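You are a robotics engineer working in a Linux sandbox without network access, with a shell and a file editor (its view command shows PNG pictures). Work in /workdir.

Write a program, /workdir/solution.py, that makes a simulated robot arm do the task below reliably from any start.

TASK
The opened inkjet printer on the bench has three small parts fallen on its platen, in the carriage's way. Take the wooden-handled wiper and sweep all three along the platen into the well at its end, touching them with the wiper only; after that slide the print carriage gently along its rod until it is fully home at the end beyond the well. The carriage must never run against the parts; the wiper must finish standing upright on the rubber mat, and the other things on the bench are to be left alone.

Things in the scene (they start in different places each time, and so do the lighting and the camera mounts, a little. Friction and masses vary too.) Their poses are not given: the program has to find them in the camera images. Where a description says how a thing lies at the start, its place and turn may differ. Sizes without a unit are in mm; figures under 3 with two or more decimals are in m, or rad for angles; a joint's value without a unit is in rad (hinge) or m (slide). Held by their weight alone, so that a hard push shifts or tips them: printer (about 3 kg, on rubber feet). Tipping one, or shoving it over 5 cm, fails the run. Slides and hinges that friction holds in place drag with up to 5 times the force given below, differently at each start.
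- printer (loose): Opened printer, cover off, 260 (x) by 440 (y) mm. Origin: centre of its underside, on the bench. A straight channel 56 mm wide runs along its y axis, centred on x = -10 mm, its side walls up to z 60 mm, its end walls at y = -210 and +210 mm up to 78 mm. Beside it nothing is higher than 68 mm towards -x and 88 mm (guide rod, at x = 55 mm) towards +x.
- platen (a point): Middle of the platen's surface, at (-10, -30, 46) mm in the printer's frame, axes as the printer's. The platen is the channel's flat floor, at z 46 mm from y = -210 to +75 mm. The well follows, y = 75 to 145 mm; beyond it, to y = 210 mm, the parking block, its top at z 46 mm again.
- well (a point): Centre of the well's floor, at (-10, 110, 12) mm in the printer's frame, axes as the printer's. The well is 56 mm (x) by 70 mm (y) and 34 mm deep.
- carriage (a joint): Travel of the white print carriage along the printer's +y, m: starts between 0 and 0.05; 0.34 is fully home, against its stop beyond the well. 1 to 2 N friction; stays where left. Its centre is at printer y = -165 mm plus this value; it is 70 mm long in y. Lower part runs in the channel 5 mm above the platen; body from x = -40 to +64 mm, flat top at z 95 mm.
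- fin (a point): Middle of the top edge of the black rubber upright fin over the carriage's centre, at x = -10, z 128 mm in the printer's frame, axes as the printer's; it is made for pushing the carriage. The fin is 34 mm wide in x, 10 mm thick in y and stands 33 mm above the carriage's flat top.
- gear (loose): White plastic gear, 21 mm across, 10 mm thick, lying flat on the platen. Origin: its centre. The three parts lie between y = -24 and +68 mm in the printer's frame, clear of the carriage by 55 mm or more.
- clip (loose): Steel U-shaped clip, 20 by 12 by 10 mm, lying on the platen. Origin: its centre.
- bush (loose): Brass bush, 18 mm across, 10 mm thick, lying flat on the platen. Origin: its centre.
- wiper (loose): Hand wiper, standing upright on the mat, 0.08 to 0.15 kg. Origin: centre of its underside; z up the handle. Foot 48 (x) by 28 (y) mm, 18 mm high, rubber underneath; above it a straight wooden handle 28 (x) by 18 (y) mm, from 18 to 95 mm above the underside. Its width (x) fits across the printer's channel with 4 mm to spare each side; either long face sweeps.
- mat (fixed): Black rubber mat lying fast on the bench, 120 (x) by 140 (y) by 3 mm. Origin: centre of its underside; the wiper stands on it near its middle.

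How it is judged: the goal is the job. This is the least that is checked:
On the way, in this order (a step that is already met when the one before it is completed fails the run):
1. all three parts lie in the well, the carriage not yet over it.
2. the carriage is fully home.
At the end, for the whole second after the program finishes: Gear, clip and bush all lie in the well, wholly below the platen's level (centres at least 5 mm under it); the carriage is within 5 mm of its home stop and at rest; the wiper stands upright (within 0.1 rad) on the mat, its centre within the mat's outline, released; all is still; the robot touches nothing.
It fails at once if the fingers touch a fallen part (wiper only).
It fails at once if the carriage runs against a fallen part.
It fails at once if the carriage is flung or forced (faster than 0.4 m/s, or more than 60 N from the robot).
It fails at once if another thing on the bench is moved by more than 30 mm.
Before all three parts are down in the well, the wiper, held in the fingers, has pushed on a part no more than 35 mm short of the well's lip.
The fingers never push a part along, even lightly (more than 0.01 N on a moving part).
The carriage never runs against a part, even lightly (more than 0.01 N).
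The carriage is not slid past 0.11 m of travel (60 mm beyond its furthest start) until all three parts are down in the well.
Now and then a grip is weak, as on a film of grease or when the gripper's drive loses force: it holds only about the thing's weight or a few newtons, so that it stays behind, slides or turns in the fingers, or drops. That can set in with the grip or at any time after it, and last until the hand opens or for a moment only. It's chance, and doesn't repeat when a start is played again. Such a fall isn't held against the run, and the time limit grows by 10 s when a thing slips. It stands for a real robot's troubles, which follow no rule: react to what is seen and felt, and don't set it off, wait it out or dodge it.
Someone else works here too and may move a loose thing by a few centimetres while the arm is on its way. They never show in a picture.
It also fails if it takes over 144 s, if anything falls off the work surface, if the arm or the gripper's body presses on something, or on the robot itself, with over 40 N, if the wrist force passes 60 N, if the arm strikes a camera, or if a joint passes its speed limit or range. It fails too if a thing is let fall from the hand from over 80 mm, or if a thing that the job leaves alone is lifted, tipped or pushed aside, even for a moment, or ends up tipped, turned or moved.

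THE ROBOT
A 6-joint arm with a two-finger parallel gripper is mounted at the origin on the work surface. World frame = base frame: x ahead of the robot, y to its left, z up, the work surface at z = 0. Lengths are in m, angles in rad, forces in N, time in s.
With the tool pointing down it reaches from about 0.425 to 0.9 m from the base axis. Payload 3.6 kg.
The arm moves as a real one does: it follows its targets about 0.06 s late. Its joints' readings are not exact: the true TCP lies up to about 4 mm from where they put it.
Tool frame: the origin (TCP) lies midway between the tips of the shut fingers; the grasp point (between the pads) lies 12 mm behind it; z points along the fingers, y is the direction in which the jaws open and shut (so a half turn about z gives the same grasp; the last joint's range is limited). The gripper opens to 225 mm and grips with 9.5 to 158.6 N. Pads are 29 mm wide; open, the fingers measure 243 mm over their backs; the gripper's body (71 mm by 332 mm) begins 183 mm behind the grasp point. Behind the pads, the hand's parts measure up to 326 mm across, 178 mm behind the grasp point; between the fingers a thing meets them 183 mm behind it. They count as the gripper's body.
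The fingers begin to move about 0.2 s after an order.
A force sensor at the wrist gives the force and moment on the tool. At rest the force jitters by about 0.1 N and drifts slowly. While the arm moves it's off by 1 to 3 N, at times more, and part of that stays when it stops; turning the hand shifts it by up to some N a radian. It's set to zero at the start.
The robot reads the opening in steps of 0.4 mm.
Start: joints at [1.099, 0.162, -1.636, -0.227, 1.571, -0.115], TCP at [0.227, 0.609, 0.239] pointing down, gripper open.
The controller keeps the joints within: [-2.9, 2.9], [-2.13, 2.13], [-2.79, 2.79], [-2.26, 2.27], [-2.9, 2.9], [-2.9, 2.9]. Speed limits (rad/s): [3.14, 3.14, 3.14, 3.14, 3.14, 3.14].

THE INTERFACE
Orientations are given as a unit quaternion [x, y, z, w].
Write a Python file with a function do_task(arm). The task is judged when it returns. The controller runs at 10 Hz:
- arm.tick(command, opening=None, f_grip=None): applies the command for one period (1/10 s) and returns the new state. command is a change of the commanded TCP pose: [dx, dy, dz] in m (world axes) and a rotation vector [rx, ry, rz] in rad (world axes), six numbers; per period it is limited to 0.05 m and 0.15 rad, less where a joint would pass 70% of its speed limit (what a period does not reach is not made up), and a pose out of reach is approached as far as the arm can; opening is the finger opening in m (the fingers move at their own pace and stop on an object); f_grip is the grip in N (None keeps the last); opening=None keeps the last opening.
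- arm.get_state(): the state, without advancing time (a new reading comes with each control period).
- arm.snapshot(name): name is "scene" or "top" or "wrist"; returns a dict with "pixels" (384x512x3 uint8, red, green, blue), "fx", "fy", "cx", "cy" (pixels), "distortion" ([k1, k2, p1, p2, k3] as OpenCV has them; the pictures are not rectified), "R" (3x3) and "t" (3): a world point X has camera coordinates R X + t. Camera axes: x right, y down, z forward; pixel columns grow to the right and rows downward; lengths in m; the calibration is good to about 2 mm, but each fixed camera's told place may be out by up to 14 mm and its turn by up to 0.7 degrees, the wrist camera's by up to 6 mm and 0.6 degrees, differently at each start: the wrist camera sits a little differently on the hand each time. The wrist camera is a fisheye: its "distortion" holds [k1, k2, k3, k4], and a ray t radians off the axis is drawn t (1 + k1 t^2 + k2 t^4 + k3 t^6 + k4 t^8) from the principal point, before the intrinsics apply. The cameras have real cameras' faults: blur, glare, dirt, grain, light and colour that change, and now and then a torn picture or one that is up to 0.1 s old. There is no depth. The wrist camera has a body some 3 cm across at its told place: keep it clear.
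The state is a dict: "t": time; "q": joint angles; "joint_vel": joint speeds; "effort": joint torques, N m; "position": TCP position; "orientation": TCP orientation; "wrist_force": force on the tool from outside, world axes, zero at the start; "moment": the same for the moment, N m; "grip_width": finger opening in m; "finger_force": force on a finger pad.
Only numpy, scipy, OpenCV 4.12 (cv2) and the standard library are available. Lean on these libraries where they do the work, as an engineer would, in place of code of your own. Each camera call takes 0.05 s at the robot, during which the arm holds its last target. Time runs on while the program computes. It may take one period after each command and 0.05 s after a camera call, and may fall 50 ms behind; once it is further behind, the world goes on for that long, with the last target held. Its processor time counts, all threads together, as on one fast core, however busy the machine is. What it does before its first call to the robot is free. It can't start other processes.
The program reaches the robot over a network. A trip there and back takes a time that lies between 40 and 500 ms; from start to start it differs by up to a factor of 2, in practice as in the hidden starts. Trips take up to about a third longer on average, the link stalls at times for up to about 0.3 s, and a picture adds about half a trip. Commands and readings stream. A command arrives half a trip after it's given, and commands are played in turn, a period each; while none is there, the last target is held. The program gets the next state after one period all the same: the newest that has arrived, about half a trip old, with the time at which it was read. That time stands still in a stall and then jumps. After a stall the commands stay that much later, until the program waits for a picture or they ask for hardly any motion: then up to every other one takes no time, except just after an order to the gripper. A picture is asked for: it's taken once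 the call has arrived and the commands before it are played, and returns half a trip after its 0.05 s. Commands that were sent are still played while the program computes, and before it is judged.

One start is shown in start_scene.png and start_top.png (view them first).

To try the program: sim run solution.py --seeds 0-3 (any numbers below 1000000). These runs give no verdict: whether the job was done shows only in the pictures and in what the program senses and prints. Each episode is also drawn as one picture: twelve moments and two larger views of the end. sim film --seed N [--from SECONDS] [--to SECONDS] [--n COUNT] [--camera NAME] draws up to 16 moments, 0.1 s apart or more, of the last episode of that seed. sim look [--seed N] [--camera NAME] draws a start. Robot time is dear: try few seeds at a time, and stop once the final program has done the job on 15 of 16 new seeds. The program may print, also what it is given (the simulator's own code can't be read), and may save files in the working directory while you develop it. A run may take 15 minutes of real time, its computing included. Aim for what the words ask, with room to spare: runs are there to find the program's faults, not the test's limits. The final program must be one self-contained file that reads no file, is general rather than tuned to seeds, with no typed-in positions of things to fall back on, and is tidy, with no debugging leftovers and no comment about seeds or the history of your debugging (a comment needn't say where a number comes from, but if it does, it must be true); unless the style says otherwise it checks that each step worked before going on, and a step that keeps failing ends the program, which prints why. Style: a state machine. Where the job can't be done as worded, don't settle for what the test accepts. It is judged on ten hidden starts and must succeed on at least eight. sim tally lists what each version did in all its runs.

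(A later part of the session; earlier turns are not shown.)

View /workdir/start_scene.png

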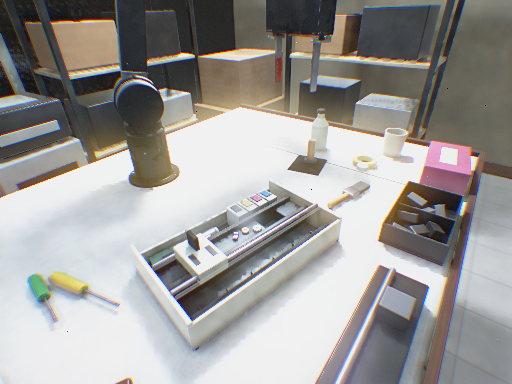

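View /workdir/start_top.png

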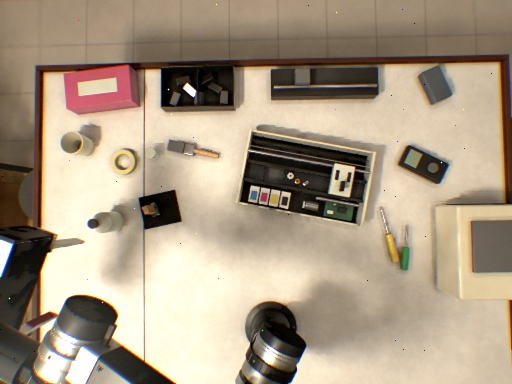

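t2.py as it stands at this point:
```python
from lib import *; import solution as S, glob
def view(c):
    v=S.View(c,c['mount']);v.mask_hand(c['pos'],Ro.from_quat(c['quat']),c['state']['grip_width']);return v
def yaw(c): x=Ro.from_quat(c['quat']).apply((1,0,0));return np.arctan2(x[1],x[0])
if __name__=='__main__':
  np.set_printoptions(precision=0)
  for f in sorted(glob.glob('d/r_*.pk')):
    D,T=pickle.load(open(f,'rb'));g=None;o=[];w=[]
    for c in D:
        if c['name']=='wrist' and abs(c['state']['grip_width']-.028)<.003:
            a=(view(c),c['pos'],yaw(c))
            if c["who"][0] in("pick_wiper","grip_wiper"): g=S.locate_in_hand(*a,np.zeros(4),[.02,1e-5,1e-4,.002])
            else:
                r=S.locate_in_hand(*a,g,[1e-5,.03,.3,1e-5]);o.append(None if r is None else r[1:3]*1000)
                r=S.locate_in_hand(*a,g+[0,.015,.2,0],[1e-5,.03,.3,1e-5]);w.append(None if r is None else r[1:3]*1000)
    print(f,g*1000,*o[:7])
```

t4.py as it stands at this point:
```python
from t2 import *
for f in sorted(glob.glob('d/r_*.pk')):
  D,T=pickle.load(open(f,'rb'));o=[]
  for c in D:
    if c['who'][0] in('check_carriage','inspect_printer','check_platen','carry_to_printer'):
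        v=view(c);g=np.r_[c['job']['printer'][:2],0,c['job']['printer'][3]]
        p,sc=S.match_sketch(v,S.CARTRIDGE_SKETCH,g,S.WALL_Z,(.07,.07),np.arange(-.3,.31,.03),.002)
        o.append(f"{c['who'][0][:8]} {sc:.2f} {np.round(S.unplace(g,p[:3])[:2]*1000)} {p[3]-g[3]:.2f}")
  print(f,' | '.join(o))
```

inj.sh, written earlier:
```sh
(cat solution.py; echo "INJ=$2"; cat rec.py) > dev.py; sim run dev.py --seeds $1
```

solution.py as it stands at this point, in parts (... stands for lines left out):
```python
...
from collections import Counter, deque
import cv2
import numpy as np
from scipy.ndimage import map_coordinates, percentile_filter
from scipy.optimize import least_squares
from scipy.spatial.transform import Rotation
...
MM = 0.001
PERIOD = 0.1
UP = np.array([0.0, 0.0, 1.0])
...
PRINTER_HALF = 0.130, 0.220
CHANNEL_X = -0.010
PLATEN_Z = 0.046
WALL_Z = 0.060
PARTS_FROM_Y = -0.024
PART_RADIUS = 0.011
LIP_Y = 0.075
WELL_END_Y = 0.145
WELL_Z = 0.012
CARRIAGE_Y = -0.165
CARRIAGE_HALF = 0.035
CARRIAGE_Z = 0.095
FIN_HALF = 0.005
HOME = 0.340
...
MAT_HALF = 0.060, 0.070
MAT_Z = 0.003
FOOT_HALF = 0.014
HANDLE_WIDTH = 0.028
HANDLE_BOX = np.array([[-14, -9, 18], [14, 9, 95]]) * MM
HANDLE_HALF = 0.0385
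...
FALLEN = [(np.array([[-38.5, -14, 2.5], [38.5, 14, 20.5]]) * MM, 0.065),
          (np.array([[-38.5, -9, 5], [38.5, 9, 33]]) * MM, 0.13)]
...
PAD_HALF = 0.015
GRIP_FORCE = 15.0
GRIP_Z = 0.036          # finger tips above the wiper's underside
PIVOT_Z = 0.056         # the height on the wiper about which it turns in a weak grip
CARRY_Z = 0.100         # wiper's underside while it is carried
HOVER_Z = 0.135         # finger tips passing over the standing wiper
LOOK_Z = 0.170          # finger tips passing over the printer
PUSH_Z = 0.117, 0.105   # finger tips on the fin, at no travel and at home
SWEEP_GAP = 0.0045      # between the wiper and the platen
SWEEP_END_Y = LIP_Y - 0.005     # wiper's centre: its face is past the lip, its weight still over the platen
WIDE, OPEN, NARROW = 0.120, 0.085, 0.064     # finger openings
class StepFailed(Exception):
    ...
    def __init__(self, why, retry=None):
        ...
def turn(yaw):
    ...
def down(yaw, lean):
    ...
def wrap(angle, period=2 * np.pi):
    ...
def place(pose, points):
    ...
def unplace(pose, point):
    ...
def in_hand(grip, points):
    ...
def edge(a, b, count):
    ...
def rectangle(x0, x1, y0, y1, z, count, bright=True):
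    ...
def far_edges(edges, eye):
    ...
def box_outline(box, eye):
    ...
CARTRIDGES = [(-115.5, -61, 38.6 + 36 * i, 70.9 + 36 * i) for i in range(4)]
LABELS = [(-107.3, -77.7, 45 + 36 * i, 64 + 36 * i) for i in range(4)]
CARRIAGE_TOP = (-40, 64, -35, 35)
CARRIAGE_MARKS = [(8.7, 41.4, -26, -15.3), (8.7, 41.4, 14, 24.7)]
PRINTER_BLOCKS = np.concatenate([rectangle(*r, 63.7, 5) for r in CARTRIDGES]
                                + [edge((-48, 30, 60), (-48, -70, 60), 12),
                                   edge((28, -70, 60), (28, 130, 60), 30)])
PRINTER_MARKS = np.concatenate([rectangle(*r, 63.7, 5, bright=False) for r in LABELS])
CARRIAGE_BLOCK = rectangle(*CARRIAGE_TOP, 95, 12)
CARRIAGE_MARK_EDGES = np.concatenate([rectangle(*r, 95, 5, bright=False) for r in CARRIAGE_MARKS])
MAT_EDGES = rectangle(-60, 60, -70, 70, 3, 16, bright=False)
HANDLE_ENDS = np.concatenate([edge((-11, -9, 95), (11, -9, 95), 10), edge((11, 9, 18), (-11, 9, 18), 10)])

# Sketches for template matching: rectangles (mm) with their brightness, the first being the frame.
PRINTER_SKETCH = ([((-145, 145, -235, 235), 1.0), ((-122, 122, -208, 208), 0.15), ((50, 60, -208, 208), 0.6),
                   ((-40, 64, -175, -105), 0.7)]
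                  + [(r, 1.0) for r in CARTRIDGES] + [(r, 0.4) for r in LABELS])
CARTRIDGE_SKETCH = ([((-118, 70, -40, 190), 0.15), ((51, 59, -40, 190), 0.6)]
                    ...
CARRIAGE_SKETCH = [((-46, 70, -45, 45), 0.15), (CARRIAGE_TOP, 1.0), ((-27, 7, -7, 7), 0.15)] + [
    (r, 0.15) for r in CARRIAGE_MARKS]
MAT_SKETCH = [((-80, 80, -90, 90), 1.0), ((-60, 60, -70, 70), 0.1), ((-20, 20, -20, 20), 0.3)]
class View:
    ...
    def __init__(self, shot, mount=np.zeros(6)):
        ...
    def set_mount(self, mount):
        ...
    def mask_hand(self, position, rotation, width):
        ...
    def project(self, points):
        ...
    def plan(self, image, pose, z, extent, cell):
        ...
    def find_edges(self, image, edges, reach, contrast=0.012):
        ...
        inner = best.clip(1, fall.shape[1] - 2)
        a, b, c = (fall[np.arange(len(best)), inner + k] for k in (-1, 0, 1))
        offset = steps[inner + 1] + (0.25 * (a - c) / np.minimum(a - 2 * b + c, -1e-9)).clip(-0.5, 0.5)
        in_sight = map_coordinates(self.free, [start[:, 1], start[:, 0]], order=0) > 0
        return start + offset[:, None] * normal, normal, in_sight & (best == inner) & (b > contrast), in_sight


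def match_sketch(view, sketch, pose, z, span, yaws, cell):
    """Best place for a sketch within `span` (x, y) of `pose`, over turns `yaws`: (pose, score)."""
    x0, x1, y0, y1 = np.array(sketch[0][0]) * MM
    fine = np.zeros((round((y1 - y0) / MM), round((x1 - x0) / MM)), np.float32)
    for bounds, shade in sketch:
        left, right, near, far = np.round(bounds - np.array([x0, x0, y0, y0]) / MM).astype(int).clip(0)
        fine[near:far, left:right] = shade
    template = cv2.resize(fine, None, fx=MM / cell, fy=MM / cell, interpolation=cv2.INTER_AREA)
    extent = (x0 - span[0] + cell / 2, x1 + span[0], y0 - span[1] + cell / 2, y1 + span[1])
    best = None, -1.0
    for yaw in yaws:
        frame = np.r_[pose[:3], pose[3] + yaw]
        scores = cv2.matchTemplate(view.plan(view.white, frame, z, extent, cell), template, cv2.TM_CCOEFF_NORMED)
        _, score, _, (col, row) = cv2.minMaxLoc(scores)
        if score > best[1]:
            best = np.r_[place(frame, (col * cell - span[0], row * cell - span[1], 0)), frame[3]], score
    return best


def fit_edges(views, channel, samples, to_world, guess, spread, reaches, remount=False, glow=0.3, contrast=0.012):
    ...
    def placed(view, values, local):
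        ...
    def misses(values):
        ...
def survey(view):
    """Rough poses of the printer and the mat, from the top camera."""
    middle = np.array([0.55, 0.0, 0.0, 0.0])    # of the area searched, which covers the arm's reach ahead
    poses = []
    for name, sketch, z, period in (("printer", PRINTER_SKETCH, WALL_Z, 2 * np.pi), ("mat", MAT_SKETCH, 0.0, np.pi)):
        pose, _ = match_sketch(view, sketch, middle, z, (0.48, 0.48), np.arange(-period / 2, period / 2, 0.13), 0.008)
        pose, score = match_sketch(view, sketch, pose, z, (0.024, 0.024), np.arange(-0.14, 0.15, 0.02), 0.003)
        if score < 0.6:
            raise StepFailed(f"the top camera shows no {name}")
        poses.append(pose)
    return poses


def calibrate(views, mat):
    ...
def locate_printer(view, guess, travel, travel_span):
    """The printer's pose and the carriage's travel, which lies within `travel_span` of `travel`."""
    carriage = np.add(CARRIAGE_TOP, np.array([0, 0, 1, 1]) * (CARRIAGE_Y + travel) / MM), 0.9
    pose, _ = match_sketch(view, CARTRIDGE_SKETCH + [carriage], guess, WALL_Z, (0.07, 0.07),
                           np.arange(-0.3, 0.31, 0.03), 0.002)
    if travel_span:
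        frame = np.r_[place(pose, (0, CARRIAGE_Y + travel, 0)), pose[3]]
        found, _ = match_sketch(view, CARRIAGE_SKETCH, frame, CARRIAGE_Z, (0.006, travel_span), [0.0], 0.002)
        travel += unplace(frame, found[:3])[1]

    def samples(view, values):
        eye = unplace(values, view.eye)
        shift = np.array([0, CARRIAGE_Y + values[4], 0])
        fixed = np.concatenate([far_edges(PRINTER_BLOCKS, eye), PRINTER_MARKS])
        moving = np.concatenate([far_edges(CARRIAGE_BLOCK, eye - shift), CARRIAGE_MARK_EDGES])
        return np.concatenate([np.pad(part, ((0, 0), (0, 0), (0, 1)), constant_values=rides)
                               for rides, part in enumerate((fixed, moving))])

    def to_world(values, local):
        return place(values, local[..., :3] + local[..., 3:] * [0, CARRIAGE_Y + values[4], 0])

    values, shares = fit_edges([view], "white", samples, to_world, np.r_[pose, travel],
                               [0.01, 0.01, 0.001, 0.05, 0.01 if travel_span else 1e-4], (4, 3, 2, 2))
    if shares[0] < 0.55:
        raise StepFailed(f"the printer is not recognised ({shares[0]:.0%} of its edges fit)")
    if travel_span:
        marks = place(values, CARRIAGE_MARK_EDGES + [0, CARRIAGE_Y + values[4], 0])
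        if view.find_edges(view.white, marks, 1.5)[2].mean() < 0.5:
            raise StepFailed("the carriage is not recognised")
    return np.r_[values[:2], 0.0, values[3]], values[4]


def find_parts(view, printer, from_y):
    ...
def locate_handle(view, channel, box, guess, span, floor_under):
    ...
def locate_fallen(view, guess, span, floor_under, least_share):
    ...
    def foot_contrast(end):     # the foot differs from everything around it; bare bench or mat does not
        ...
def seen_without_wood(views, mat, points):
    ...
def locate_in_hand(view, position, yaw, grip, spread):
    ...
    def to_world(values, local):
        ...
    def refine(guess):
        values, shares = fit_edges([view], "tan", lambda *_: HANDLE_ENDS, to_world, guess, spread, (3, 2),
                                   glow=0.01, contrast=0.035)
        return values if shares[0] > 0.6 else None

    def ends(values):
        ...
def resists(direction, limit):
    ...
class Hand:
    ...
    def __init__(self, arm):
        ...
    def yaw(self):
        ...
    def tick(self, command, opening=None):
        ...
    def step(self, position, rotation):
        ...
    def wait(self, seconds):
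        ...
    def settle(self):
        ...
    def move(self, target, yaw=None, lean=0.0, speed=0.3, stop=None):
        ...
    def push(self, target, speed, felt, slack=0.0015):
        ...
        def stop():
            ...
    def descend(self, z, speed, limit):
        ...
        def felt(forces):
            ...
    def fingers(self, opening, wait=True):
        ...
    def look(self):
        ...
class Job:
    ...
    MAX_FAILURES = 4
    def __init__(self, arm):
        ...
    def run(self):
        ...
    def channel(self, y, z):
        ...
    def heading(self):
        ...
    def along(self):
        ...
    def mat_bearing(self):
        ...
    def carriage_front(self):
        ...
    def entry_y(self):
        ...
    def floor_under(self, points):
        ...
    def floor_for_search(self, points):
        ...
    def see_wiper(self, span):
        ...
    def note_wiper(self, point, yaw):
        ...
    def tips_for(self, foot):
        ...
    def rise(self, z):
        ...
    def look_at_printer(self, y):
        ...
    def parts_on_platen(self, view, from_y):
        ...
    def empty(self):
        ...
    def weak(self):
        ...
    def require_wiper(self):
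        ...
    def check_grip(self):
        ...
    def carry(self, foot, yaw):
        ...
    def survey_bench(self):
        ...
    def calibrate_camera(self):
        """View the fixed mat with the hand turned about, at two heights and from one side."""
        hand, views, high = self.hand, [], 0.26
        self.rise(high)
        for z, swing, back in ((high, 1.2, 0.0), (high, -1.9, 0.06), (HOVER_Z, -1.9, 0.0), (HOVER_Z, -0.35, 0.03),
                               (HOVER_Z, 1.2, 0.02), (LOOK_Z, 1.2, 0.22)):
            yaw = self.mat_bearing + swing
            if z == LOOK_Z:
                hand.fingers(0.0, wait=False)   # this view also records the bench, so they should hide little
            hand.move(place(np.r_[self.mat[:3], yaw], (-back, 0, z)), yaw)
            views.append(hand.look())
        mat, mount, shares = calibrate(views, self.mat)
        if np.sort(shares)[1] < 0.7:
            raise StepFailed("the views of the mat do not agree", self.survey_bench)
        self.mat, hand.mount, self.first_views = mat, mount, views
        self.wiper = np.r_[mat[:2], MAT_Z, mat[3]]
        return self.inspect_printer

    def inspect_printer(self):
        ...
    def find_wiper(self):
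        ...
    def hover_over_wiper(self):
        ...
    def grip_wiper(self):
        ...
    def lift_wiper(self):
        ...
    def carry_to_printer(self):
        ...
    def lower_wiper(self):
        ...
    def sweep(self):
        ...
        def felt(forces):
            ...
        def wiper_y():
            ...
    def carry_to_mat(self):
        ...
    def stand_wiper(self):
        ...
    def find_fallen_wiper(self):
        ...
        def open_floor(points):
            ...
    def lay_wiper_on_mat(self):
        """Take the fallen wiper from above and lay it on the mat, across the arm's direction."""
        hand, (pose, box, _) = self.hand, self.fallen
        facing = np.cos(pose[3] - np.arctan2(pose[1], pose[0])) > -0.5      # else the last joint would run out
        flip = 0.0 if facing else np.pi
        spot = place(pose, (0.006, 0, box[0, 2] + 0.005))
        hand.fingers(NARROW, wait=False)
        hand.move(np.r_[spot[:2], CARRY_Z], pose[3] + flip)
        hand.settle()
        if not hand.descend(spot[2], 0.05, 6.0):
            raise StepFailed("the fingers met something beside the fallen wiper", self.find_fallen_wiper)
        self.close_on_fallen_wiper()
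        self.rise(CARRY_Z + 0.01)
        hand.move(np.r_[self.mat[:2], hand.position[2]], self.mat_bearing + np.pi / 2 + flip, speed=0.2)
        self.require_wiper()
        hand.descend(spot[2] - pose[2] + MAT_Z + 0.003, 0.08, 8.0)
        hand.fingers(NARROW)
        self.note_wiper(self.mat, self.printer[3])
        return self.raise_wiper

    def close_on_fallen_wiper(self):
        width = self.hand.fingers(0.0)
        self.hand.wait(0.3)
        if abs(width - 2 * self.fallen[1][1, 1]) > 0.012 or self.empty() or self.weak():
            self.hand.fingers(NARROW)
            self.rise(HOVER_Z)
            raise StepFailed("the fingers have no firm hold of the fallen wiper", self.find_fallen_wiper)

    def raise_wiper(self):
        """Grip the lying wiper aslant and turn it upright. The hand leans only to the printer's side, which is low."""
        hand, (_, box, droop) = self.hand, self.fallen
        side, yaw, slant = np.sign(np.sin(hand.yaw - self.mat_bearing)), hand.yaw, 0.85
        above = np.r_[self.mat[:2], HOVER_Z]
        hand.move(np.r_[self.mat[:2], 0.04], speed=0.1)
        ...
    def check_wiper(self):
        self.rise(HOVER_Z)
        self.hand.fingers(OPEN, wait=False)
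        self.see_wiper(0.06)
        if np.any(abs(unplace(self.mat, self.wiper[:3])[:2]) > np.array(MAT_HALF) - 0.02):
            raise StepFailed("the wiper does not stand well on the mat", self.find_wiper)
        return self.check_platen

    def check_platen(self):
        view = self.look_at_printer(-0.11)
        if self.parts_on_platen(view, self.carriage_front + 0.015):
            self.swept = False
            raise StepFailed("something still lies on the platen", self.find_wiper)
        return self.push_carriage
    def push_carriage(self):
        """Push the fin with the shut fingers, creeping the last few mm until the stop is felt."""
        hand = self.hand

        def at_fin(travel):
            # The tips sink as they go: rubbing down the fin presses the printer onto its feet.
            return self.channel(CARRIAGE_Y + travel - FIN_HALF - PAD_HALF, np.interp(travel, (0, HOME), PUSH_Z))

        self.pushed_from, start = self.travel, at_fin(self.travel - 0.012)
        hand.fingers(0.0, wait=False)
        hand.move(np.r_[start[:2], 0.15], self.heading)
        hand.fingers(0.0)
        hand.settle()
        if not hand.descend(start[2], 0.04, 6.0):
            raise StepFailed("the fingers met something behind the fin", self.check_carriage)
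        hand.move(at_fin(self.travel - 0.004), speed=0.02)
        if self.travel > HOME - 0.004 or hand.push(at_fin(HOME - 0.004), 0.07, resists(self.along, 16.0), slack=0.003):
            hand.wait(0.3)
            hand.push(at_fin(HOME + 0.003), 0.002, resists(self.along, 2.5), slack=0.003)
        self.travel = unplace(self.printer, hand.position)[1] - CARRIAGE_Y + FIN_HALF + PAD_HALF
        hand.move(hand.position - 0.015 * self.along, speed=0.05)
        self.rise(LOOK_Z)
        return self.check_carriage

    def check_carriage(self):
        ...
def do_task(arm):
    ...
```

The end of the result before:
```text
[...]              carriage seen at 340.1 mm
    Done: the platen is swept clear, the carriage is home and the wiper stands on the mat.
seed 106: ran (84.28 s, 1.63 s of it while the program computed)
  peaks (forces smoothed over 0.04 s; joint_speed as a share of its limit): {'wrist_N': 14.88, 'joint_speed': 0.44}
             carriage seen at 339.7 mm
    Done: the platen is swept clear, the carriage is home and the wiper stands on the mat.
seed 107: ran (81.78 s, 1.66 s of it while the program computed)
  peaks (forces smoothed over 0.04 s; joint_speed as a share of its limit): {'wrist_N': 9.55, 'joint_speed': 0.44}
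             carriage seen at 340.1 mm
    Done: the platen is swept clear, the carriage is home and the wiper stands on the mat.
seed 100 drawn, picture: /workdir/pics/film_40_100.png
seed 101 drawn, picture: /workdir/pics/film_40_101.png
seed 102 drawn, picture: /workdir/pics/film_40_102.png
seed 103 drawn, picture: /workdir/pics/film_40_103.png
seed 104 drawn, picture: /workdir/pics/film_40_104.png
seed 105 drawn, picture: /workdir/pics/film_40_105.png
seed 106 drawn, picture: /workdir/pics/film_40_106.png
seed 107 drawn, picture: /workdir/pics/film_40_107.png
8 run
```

```bash
cd /workdir; grep -A22 "seed 102: ran" r1.txt; bash inj.sh 102 None | tail -22
```

View /workdir/pics/film_40_102.png

```text
seed 102: ran (58.83 s, 2.12 s of it while the program computed)
  peaks (forces smoothed over 0.04 s; joint_speed as a share of its limit): {'wrist_N': 8.11, 'joint_speed': 0.44}
  printed:
      0.0 s  survey_bench
      0.0 s  calibrate_camera
     17.2 s  inspect_printer
     20.5 s  find_wiper
     26.0 s  grip_wiper
     30.8 s  lift_wiper
             the grip is not sound (slid -0 mm, tilted 0.00 rad, 15 N)
     33.9 s  stand_wiper
     37.9 s  find_wiper
     42.8 s  grip_wiper
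     47.4 s  lift_wiper
     49.6 s  carry_to_printer
             the printer is not recognised (6% of its edges fit)
     53.4 s  carry_to_printer
             the printer is not recognised (8% of its edges fit)
     54.7 s  carry_to_printer
             the printer is not recognised (5% of its edges fit)
     56.0 s  carry_to_printer
             the printer is not recognised (5% of its edges fit)
    Giving up: carry_to_printer keeps failing (the printer is not recognised (5% of its edges fit)).
seed 102: ran (42.23 s, 1.77 s of it while the program computed)
  peaks (forces smoothed over 0.04 s; joint_speed as a share of its limit): {'wrist_N': 8.11, 'joint_speed': 0.44}
  printed:
      0.0 s  survey_bench
      0.0 s  calibrate_camera
     17.2 s  inspect_printer
     20.5 s  find_wiper
     26.0 s  grip_wiper
     30.8 s  lift_wiper
     32.9 s  carry_to_printer
             the printer is not recognised (5% of its edges fit)
     36.7 s  carry_to_printer
             the printer is not recognised (5% of its edges fit)
     38.0 s  carry_to_printer
             the printer is not recognised (6% of its edges fit)
     39.3 s  carry_to_printer
             the printer is not recognised (5% of its edges fit)
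    Giving up: carry_to_printer keeps failing (the printer is not recognised (5% of its edges fit)).
    d/r_5db4d.pk
seed 102 drawn, picture: /workdir/pics/film_41_102.png
1 run
```

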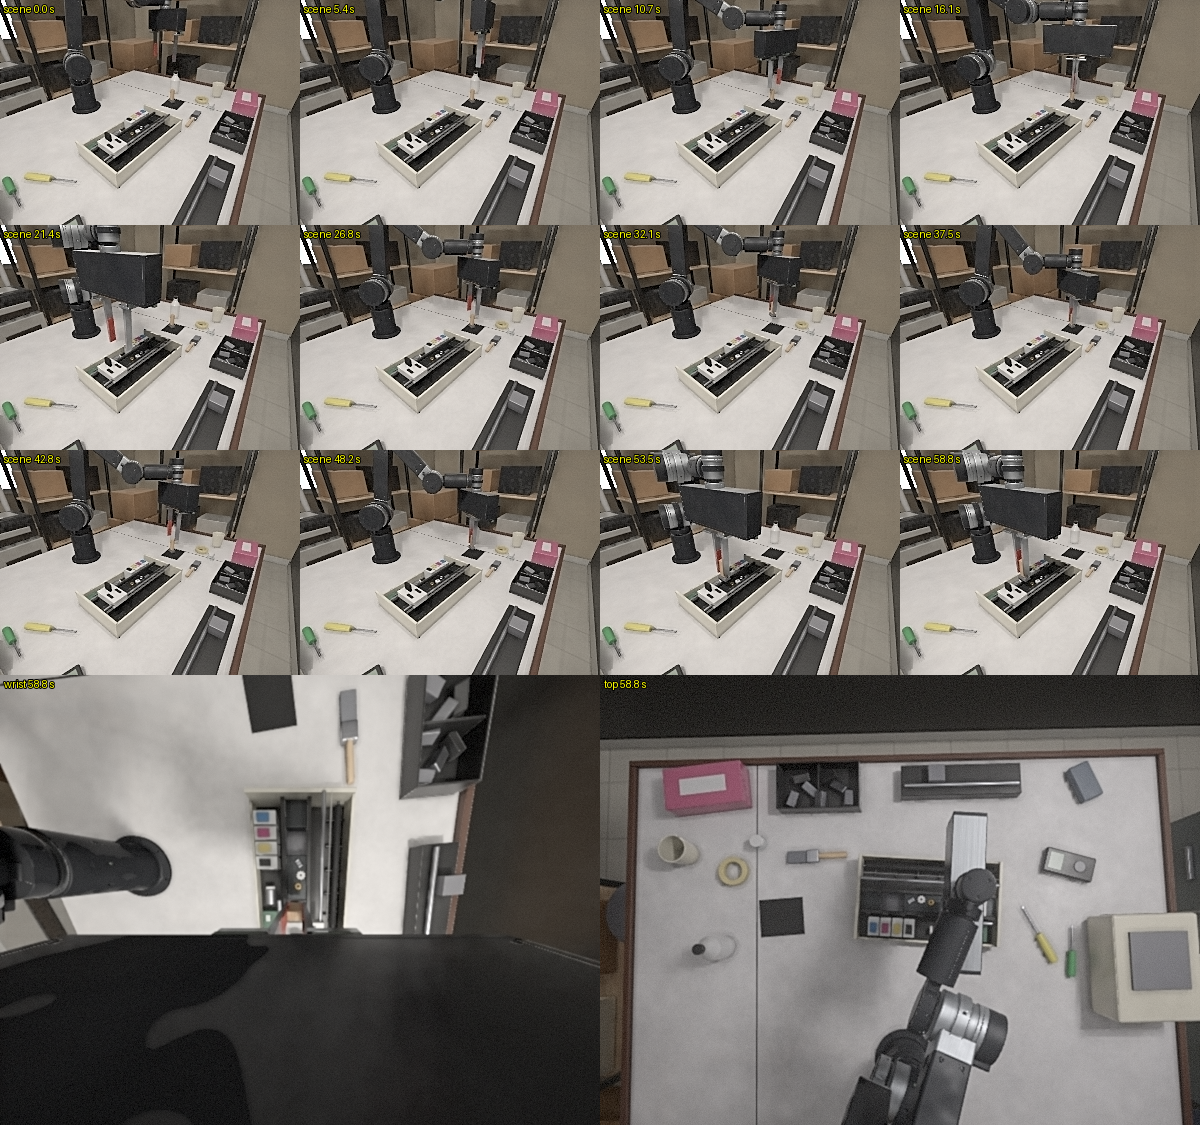

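```bash
cd /workdir; python3 - <<'E'
from t2 import *
D,T=pickle.load(open('d/r_5db4d.pk','rb'))
c=D[-1];v=view(c);j=c['job'];g=j['printer'];print(j['travel'],g,S.unplace(g,c['pos']))
for span in (.07,.01):
  p,sc=S.match_sketch(v,S.CARTRIDGE_SKETCH,g,S.WALL_Z,(span,span),np.arange(-.3,.31,.03),.002);print(p,sc)
c2=[c for c in D if c['who'][0]=='lift_wiper'][0];v2=view(c2)
for cc in (c2,c):
  for con in (.035,.025,.015): print(S.fit_edges([view(cc)],'tan',lambda *_:S.HANDLE_ENDS,lambda val,l:S.place(np.r_[cc['pos'],yaw(cc)-np.pi/2],S.in_hand(val,l)),j['grip'],[1e-5,.03,.3,1e-5],(3,2),glow=.01,contrast=con))
G=lambda a:np.dstack([np.clip(a,0,255).astype(np.uint8)]*3)
cv2.imwrite('m.png',cv2.resize(np.hstack([c['pixels'][:270,120:380,::-1],G(v.white*255)[:270,120:380],c2['pixels'][:270,180:320,::-1],G(v2.tan*600)[:270,180:320]]),None,fx=2.4,fy=2.4))
E
```

View /workdir/m.png

```text
0.029509598335025353 [ 0.4882 -0.0854  0.     -0.0828] [-0.01  -0.051  0.136]
[ 0.449  -0.1579  0.      0.1872] 0.5377511382102966
[ 0.4923 -0.0836  0.     -0.0528] 0.44290897250175476
(array([-0.0001,  0.0022, -0.0188,  0.0004]), array([0.75]))
(array([-0.0001,  0.0025, -0.0159,  0.0004]), array([0.75]))
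(array([-0.0001,  0.0025, -0.0159,  0.0004]), array([0.75]))
(array([-0.0001,  0.0043, -0.0247,  0.0004]), array([0.8824]))
(array([-0.0001,  0.0043, -0.0247,  0.0004]), array([0.8824]))
(array([-0.0001,  0.0043, -0.0247,  0.0004]), array([0.8824]))
```

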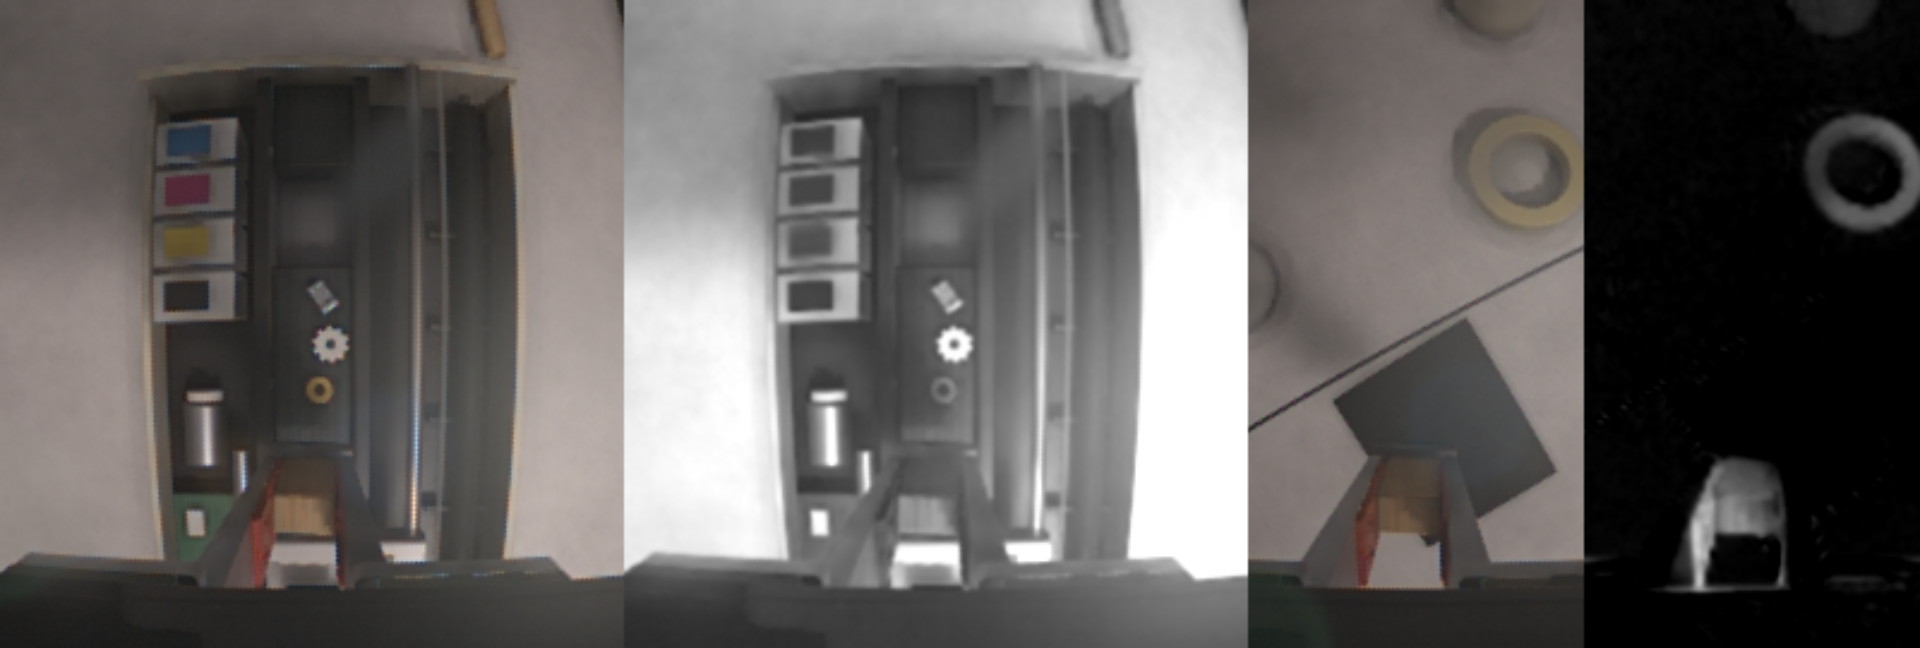

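```bash
cd /workdir; python3 - <<'E'
s=open('solution.py').read()
def R(a,b,n=1):
    global s
    assert s.count(a)>=1,a
    s=s.replace(a,b)
R('''def match_sketch(view, sketch, pose, z, span, yaws, cell):
    """Best place for a sketch within `span` (x, y) of `pose`, over turns `yaws`: (pose, score)."""
''','''def match_sketch(view, sketch, pose, z, span, yaws, cell, detail=None):
    """Best place for a sketch within `span` (x, y) of `pose`, over turns `yaws`: (pose, score).

    With `detail`, only contrast on that scale counts, so that shadows and glare do not.
    """
    def local(image):
        if detail is None:
            return image
        image = np.log(image + 0.1)
        return image - cv2.GaussianBlur(image, (0, 0), detail / cell)

''')
R("template = cv2.resize(fine, None, fx=MM / cell, fy=MM / cell, interpolation=cv2.INTER_AREA)","template = local(cv2.resize(fine, None, fx=MM / cell, fy=MM / cell, interpolation=cv2.INTER_AREA))")
R("        scores = cv2.matchTemplate(view.plan(view.white, frame, z, extent, cell), template, cv2.TM_CCOEFF_NORMED)\n","        plan = local(view.plan(view.white, frame, z, extent, cell))\n        scores = cv2.matchTemplate(plan, template, cv2.TM_CCOEFF_NORMED)\n")
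R("np.arange(-0.3, 0.31, 0.03), 0.002)","np.arange(-0.3, 0.31, 0.03), 0.002, detail=0.008)")
open('solution.py','w').write(s)
E
cat > t4.py <<'E'
from t2 import *
import sys
from multiprocessing import Pool
def one(f):
  D,T=pickle.load(open(f,'rb'));o=[];sh=[];g0=None
  for c in D:
    w=c['who'][0];j=c['job']
    if c['name']!='wrist':continue
    if w in('check_carriage','inspect_printer','check_platen','carry_to_printer') and not(f[4:9]=='x'):
        v=view(c);g=np.r_[j['printer'][:2],0,j['printer'][3]]
        car=np.add(S.CARRIAGE_TOP,np.array([0,0,1,1])*(S.CARRIAGE_Y+j['travel'])/S.MM),.9
        r=[]
        for det in (.005,.008,.012):
          p,sc=S.match_sketch(v,S.CARTRIDGE_SKETCH+[car],g,S.WALL_Z,(.07,.07),np.arange(-.3,.31,.03),.002,det)
          alt=max(S.match_sketch(v,S.CARTRIDGE_SKETCH+[car],np.r_[S.place(p,(dx,dy,0)),p[3]],S.WALL_Z,sp,np.arange(-.3,.31,.06),.002,det)[1] for dx,dy,sp in((0,.055,(.07,.03)),(0,-.055,(.07,.03)),(.05,0,(.03,.07)),(-.05,0,(.03,.07))))
          r+=[sc,sc-alt,np.linalg.norm(p[:2]-g[:2])]
        o.append(r)
    if abs(c['state']['grip_width']-.028)<.002 and w not in('raise_wiper',):
        r=[]
        for hw in (11,8):
          E=np.concatenate([S.edge((-hw,-9,95),(hw,-9,95),10),S.edge((hw,9,18),(-hw,9,18),10)])
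          r.append(S.fit_edges([view(c)],'tan',lambda *_:E,lambda val,l:S.place(np.r_[c['pos'],yaw(c)-np.pi/2],S.in_hand(val,l)),np.zeros(4),[.002,.03,.3,1e-5],(3,2),glow=.01,contrast=.03)[1][0])
        sh.append(r)
  o=np.array(o);np.set_printoptions(precision=2)
  return f"{f[4:9]} {o.min(0)[[0,1,3,4,6,7]]} {o.max(0)[[2,5,8]]} {np.sort(sh,0)[:2].T.ravel() if sh else ''}"
print('\n'.join(Pool(4).map(one,sorted(glob.glob('d/r_*.pk')))))
E
OMP_NUM_THREADS=1 python3 t4.py
```

```text
012c5 [0.43 0.05 0.51 0.09 0.54 0.11] [0.02 0.02 0.02] [1. 1. 1. 1.]
0854d [0.46 0.06 0.54 0.09 0.57 0.11] [0.01 0.01 0.01] [1. 1. 1. 1.]
23c07 [0.45 0.06 0.53 0.08 0.55 0.1 ] [0.01 0.01 0.01] [0.71 0.94 0.75 1.  ]
55abe [0.54 0.08 0.58 0.11 0.6  0.14] [0.01 0.01 0.01] [0.81 0.82 0.85 0.85]
5db4d [0.46 0.12 0.51 0.14 0.54 0.16] [0.02 0.02 0.02] [0.75 0.8  0.75 0.85]
6f757 [0.53 0.09 0.58 0.13 0.59 0.15] [0.02 0.02 0.02] [0.73 0.94 0.7  0.95]
707e3 [0.43 0.06 0.51 0.11 0.55 0.14] [0. 0. 0.] [0.88 0.88 0.9  0.9 ]
7c1d9 [0.5  0.06 0.57 0.09 0.6  0.12] [0.01 0.01 0.01] [0.94 1.   0.9  1.  ]
8082c [0.4  0.08 0.48 0.08 0.51 0.1 ] [0.02 0.02 0.02] [0.8  0.87 0.85 0.85]
89087 [0.41 0.07 0.48 0.1  0.51 0.11] [0.01 0.   0.  ] [0.87 1.   0.85 1.  ]
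9cb4b [0.47 0.06 0.53 0.09 0.56 0.12] [0.02 0.02 0.02] [0.62 0.94 0.8  1.  ]
a869c [0.52 0.08 0.57 0.11 0.59 0.14] [0.   0.01 0.01] [0.   0.06 0.   0.  ]
a9db1 [0.45 0.07 0.51 0.08 0.53 0.09] [0.01 0.01 0.01] [1. 1. 1. 1.]
ac7e4 [0.41 0.08 0.48 0.09 0.51 0.12] [0.01 0.01 0.01] [0.47 0.47 0.5  0.5 ]
d2b09 [0.46 0.06 0.54 0.11 0.58 0.14] [0.01 0.01 0.01] [0.59 0.72 0.65 0.7 ]
dc537 [0.38 0.06 0.48 0.11 0.52 0.13] [0.01 0.01 0.01] [0.88 1.   0.9  1.  ]
e357b [0.44 0.04 0.52 0.08 0.56 0.11] [0.01 0.01 0.01] [0.69 0.88 0.8  0.85]
f856c [0.48 0.06 0.53 0.1  0.57 0.13] [0. 0. 0.] [1. 1. 1. 1.]
fcd61 [0.41 0.04 0.5  0.09 0.55 0.13] [0.02 0.02 0.02] [0.94 0.94 0.95 1.  ]
```

```bash
cd /workdir; python3 - <<'E'
s=open('solution.py').read()
def R(a,b,n=1):
    global s
    assert s.count(a)>=1,a
    s=s.replace(a,b)
R("edge((-11, -9, 95), (11, -9, 95), 10), edge((11, 9, 18), (-11, 9, 18), 10)","edge((-8, -9, 95), (8, -9, 95), 10), edge((8, 9, 18), (-8, 9, 18), 10)")
R('''contrast=0.035)
        return values if shares[0] > 0.6''','''contrast=0.03)
        return values if shares[0] > 0.57''')
a=s.index("    carriage = np.add(CARRIAGE_TOP");b=s.index("    def samples(view, values):\n        eye")
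s=s[:a]+s[b:]
a=s.index('    values, shares = fit_edges([view], "white"');b=s.index("    if travel_span:\n        marks")
s=s[:a]+'''    def refine(pose):
        start = travel
        if travel_span:
            frame = np.r_[place(pose, (0, CARRIAGE_Y + travel, 0)), pose[3]]
            found, _ = match_sketch(view, CARRIAGE_SKETCH, frame, CARRIAGE_Z, (0.006, travel_span), [0.0], 0.002)
            start += unplace(frame, found[:3])[1]
        values, shares = fit_edges([view], "white", samples, to_world, np.r_[pose, start],
                                   [0.01, 0.01, 0.001, 0.05, 0.01 if travel_span else 1e-4], (4, 3, 2, 2))
        return values, shares[0]

    carriage = np.add(CARRIAGE_TOP, np.array([0, 0, 1, 1]) * (CARRIAGE_Y + travel) / MM), 0.9
    matched, _ = match_sketch(view, CARTRIDGE_SKETCH + [carriage], guess, WALL_Z, (0.07, 0.07),
                              np.arange(-0.3, 0.31, 0.03), 0.002, detail=0.012)
    values, share = max(refine(matched), refine(guess), key=lambda fit: fit[1])
    if share < 0.7:
        raise StepFailed(f"the printer is not recognised ({share:.0%} of its edges fit)")
'''+s[b:]
open('solution.py','w').write(s)
E
mkdir -p tops; for s in $(seq 200 229); do f=$(sim look --seed $s --camera top | awk '{print $2}'); cp $f tops/$s.png; done
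cat > t9.py <<'E'
from t2 import *
from multiprocessing import Pool
D,T=pickle.load(open('d/r_d2b09.pk','rb'))
def one(f):
    c=dict(D[0]);c['pixels']=cv2.imread(f)[...,::-1];v=S.View(c);sc=[];om=S.match_sketch
    def m(*a,**k): r=om(*a,**k);sc.append(round(r[1],2));return r
    S.match_sketch=m
    try: pr,mat=S.survey(v)
    except S.StepFailed as e: print(f,e,sc);return cv2.imread(f)[80:290,90:420]
    finally: S.match_sketch=om
    im=cv2.imread(f)
    for p,(a,b,z) in((pr,(.13,.22,.06)),(mat,(.06,.07,0))):
        u=v.project(S.place(p,[(-a,-b,z),(a,-b,z),(a,b,z),(-a,b,z)])).astype(np.int32);cv2.polylines(im,[u],True,(0,0,255));cv2.circle(im,tuple(u[3]),3,(0,255,0),-1)
    return cv2.putText(im[80:290,90:420].copy(),str(sc),(0,12),0,.45,(255,0,0))
def two(f):
  D,T=pickle.load(open(f,'rb'));o=[]
  for c in D:
    w=c['who'][0];j=c['job']
    if w in('check_carriage','inspect_printer','check_platen','carry_to_printer'):
        try: p,q=S.locate_printer(view(c),np.r_[j['printer'][:2],0,j['printer'][3]],j['travel'],0 if 'carry' in w else .04);o.append(f'{p[0]*1e3:.0f},{p[1]*1e3:.0f},{q*1e3:.0f}')
        except S.StepFailed as e:o.append(str(e))
  return f+' '+' '.join(o)
I=Pool(4).map(one,sorted(glob.glob('tops/*.png')))
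cv2.imwrite('m.png',np.vstack([np.hstack(I[i:i+6]) for i in range(0,30,6)]))
print('\n'.join(Pool(4).map(two,sorted(glob.glob('d/r_*.pk')))))
E
OMP_NUM_THREADS=1 python3 t9.py
```

View /workdir/m.png

```text
d/r_012c5.pk 545,-47,8 546,-47,8 546,-47,8 546,-47,340
d/r_0854d.pk 523,-184,47 523,-184,47 523,-184,340
d/r_23c07.pk 476,-49,12 476,-49,11 476,-49,340
d/r_55abe.pk 568,-102,4 568,-103,5 569,-102,340
d/r_5db4d.pk 488,-85,30 488,-85,30 488,-85,30 488,-85,30 488,-85,30
d/r_6f757.pk 448,-22,44 448,-22,45 448,-22,340
d/r_707e3.pk 508,-15,24 508,-16,25 508,-15,340
d/r_7c1d9.pk 572,-157,34 572,-156,34 573,-157,340
d/r_8082c.pk 404,-187,41 404,-188,41 404,-188,41 404,-187,41 404,-187,340
d/r_89087.pk 509,-200,26 509,-200,26 509,-200,25
d/r_9cb4b.pk 579,-25,41 579,-25,41 576,-25,40 577,-25,340
d/r_a869c.pk 547,-139,8 547,-139,8 547,-139,8 547,-139,340
d/r_a9db1.pk 475,-89,30 475,-89,31 475,-89,340
d/r_ac7e4.pk 593,20,46 594,21,46 594,21,46 593,21,45 593,20,340 593,20,341
d/r_d2b09.pk 482,-196,44
d/r_dc537.pk 591,-167,48 591,-167,48 591,-167,48 591,-167,48 591,-167,48 591,-167,48
d/r_e357b.pk 595,-139,33 595,-139,32 594,-131,340
d/r_f856c.pk 571,-136,50 571,-136,50 571,-135,340
d/r_fcd61.pk 436,-172,32 437,-172,32 437,-172,31
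```

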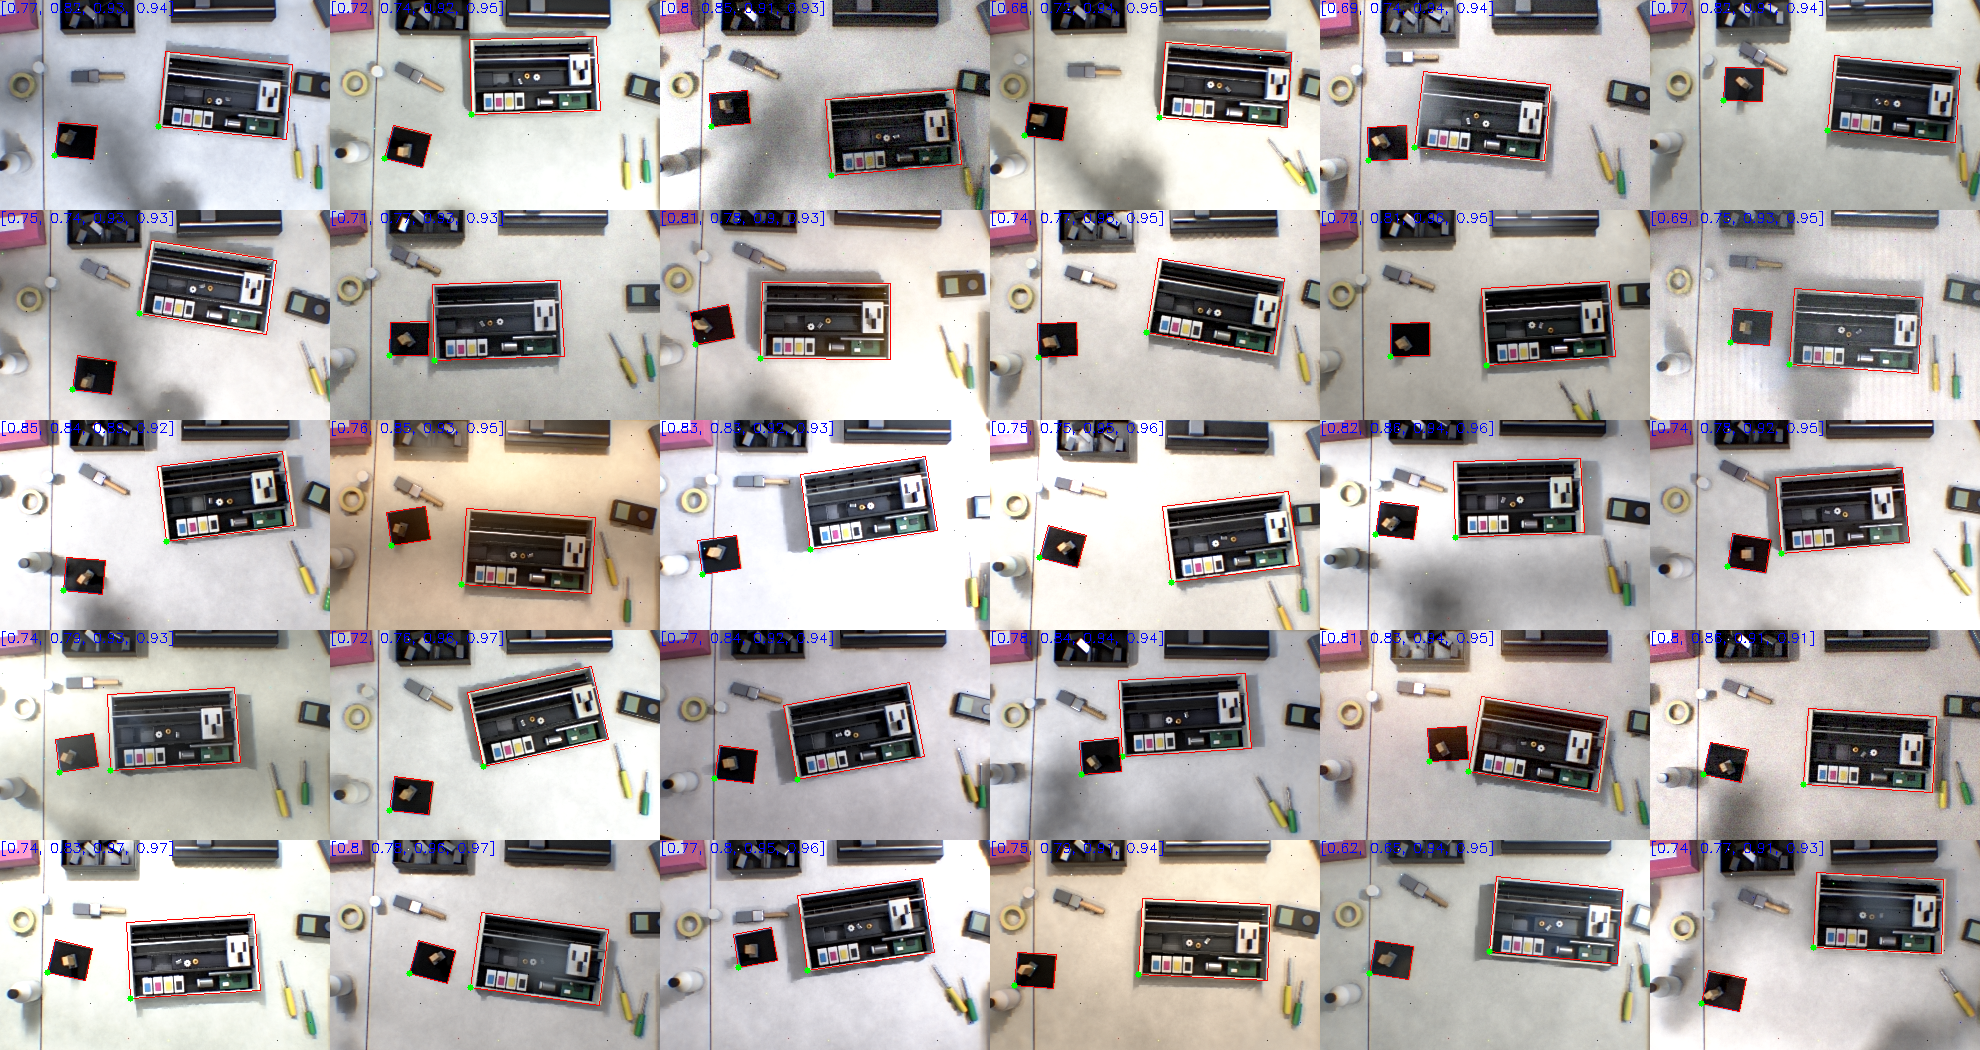

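```bash
cd /workdir; python3 - <<'E'
s=open('solution.py').read()
def R(a,b,n=1):
    global s
    assert s.count(a)>=1,a
    s=s.replace(a,b)
R('''        pose, score = match_sketch(view, sketch, pose, z, (0.024, 0.024), np.arange(-0.14, 0.15, 0.02), 0.003)
        if score < 0.6:
''','''        fine = np.arange(-0.14, 0.15, 0.02)     # tried also the other way round, which looks much the same
        pose, score = match_sketch(view, sketch, pose, z, (0.024, 0.024), np.r_[fine, fine + period / 2], 0.003)
        if score < 0.5:
''')
R("np.sort(shares)[1] < 0.7:","np.sort(shares)[1] < 0.55:     # the printer may hide one side")
open('solution.py','w').write(s)
E
for s in 102 207 221 212; do bash inj.sh $s None | grep -v " s  [a-z_]*$\|printed:\|1 run"; done
```

```text
seed 102: ran (79.84 s, 2.02 s of it while the program computed)
  peaks (forces smoothed over 0.04 s; joint_speed as a share of its limit): {'wrist_N': 12.16, 'joint_speed': 0.44}
             carriage seen at 340.5 mm
    Done: the platen is swept clear, the carriage is home and the wiper stands on the mat.
    d/r_5db4d.pk
seed 102 drawn, picture: /workdir/pics/film_42_102.png
seed 207: ran (82.48 s, 2.05 s of it while the program computed)
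  peaks (forces smoothed over 0.04 s; joint_speed as a share of its limit): {'wrist_N': 12.51, 'joint_speed': 0.44}
             carriage seen at 339.4 mm
    Done: the platen is swept clear, the carriage is home and the wiper stands on the mat.
    d/r_8ad12.pk
seed 207 drawn, picture: /workdir/pics/film_43_207.png
seed 221: ran (89.21 s, 2.07 s of it while the program computed)
  peaks (forces smoothed over 0.04 s; joint_speed as a share of its limit): {'wrist_N': 10.66, 'joint_speed': 0.44}
             carriage seen at 339.9 mm
    Done: the platen is swept clear, the carriage is home and the wiper stands on the mat.
    d/r_f75cc.pk
seed 221 drawn, picture: /workdir/pics/film_44_221.png
seed 212: ran (89.94 s, 1.96 s of it while the program computed)
  peaks (forces smoothed over 0.04 s; joint_speed as a share of its limit): {'wrist_N': 12.78, 'joint_speed': 0.44}
             carriage seen at 339.6 mm
    Done: the platen is swept clear, the carriage is home and the wiper stands on the mat.
    d/r_9e465.pk
seed 212 drawn, picture: /workdir/pics/film_45_212.png
```

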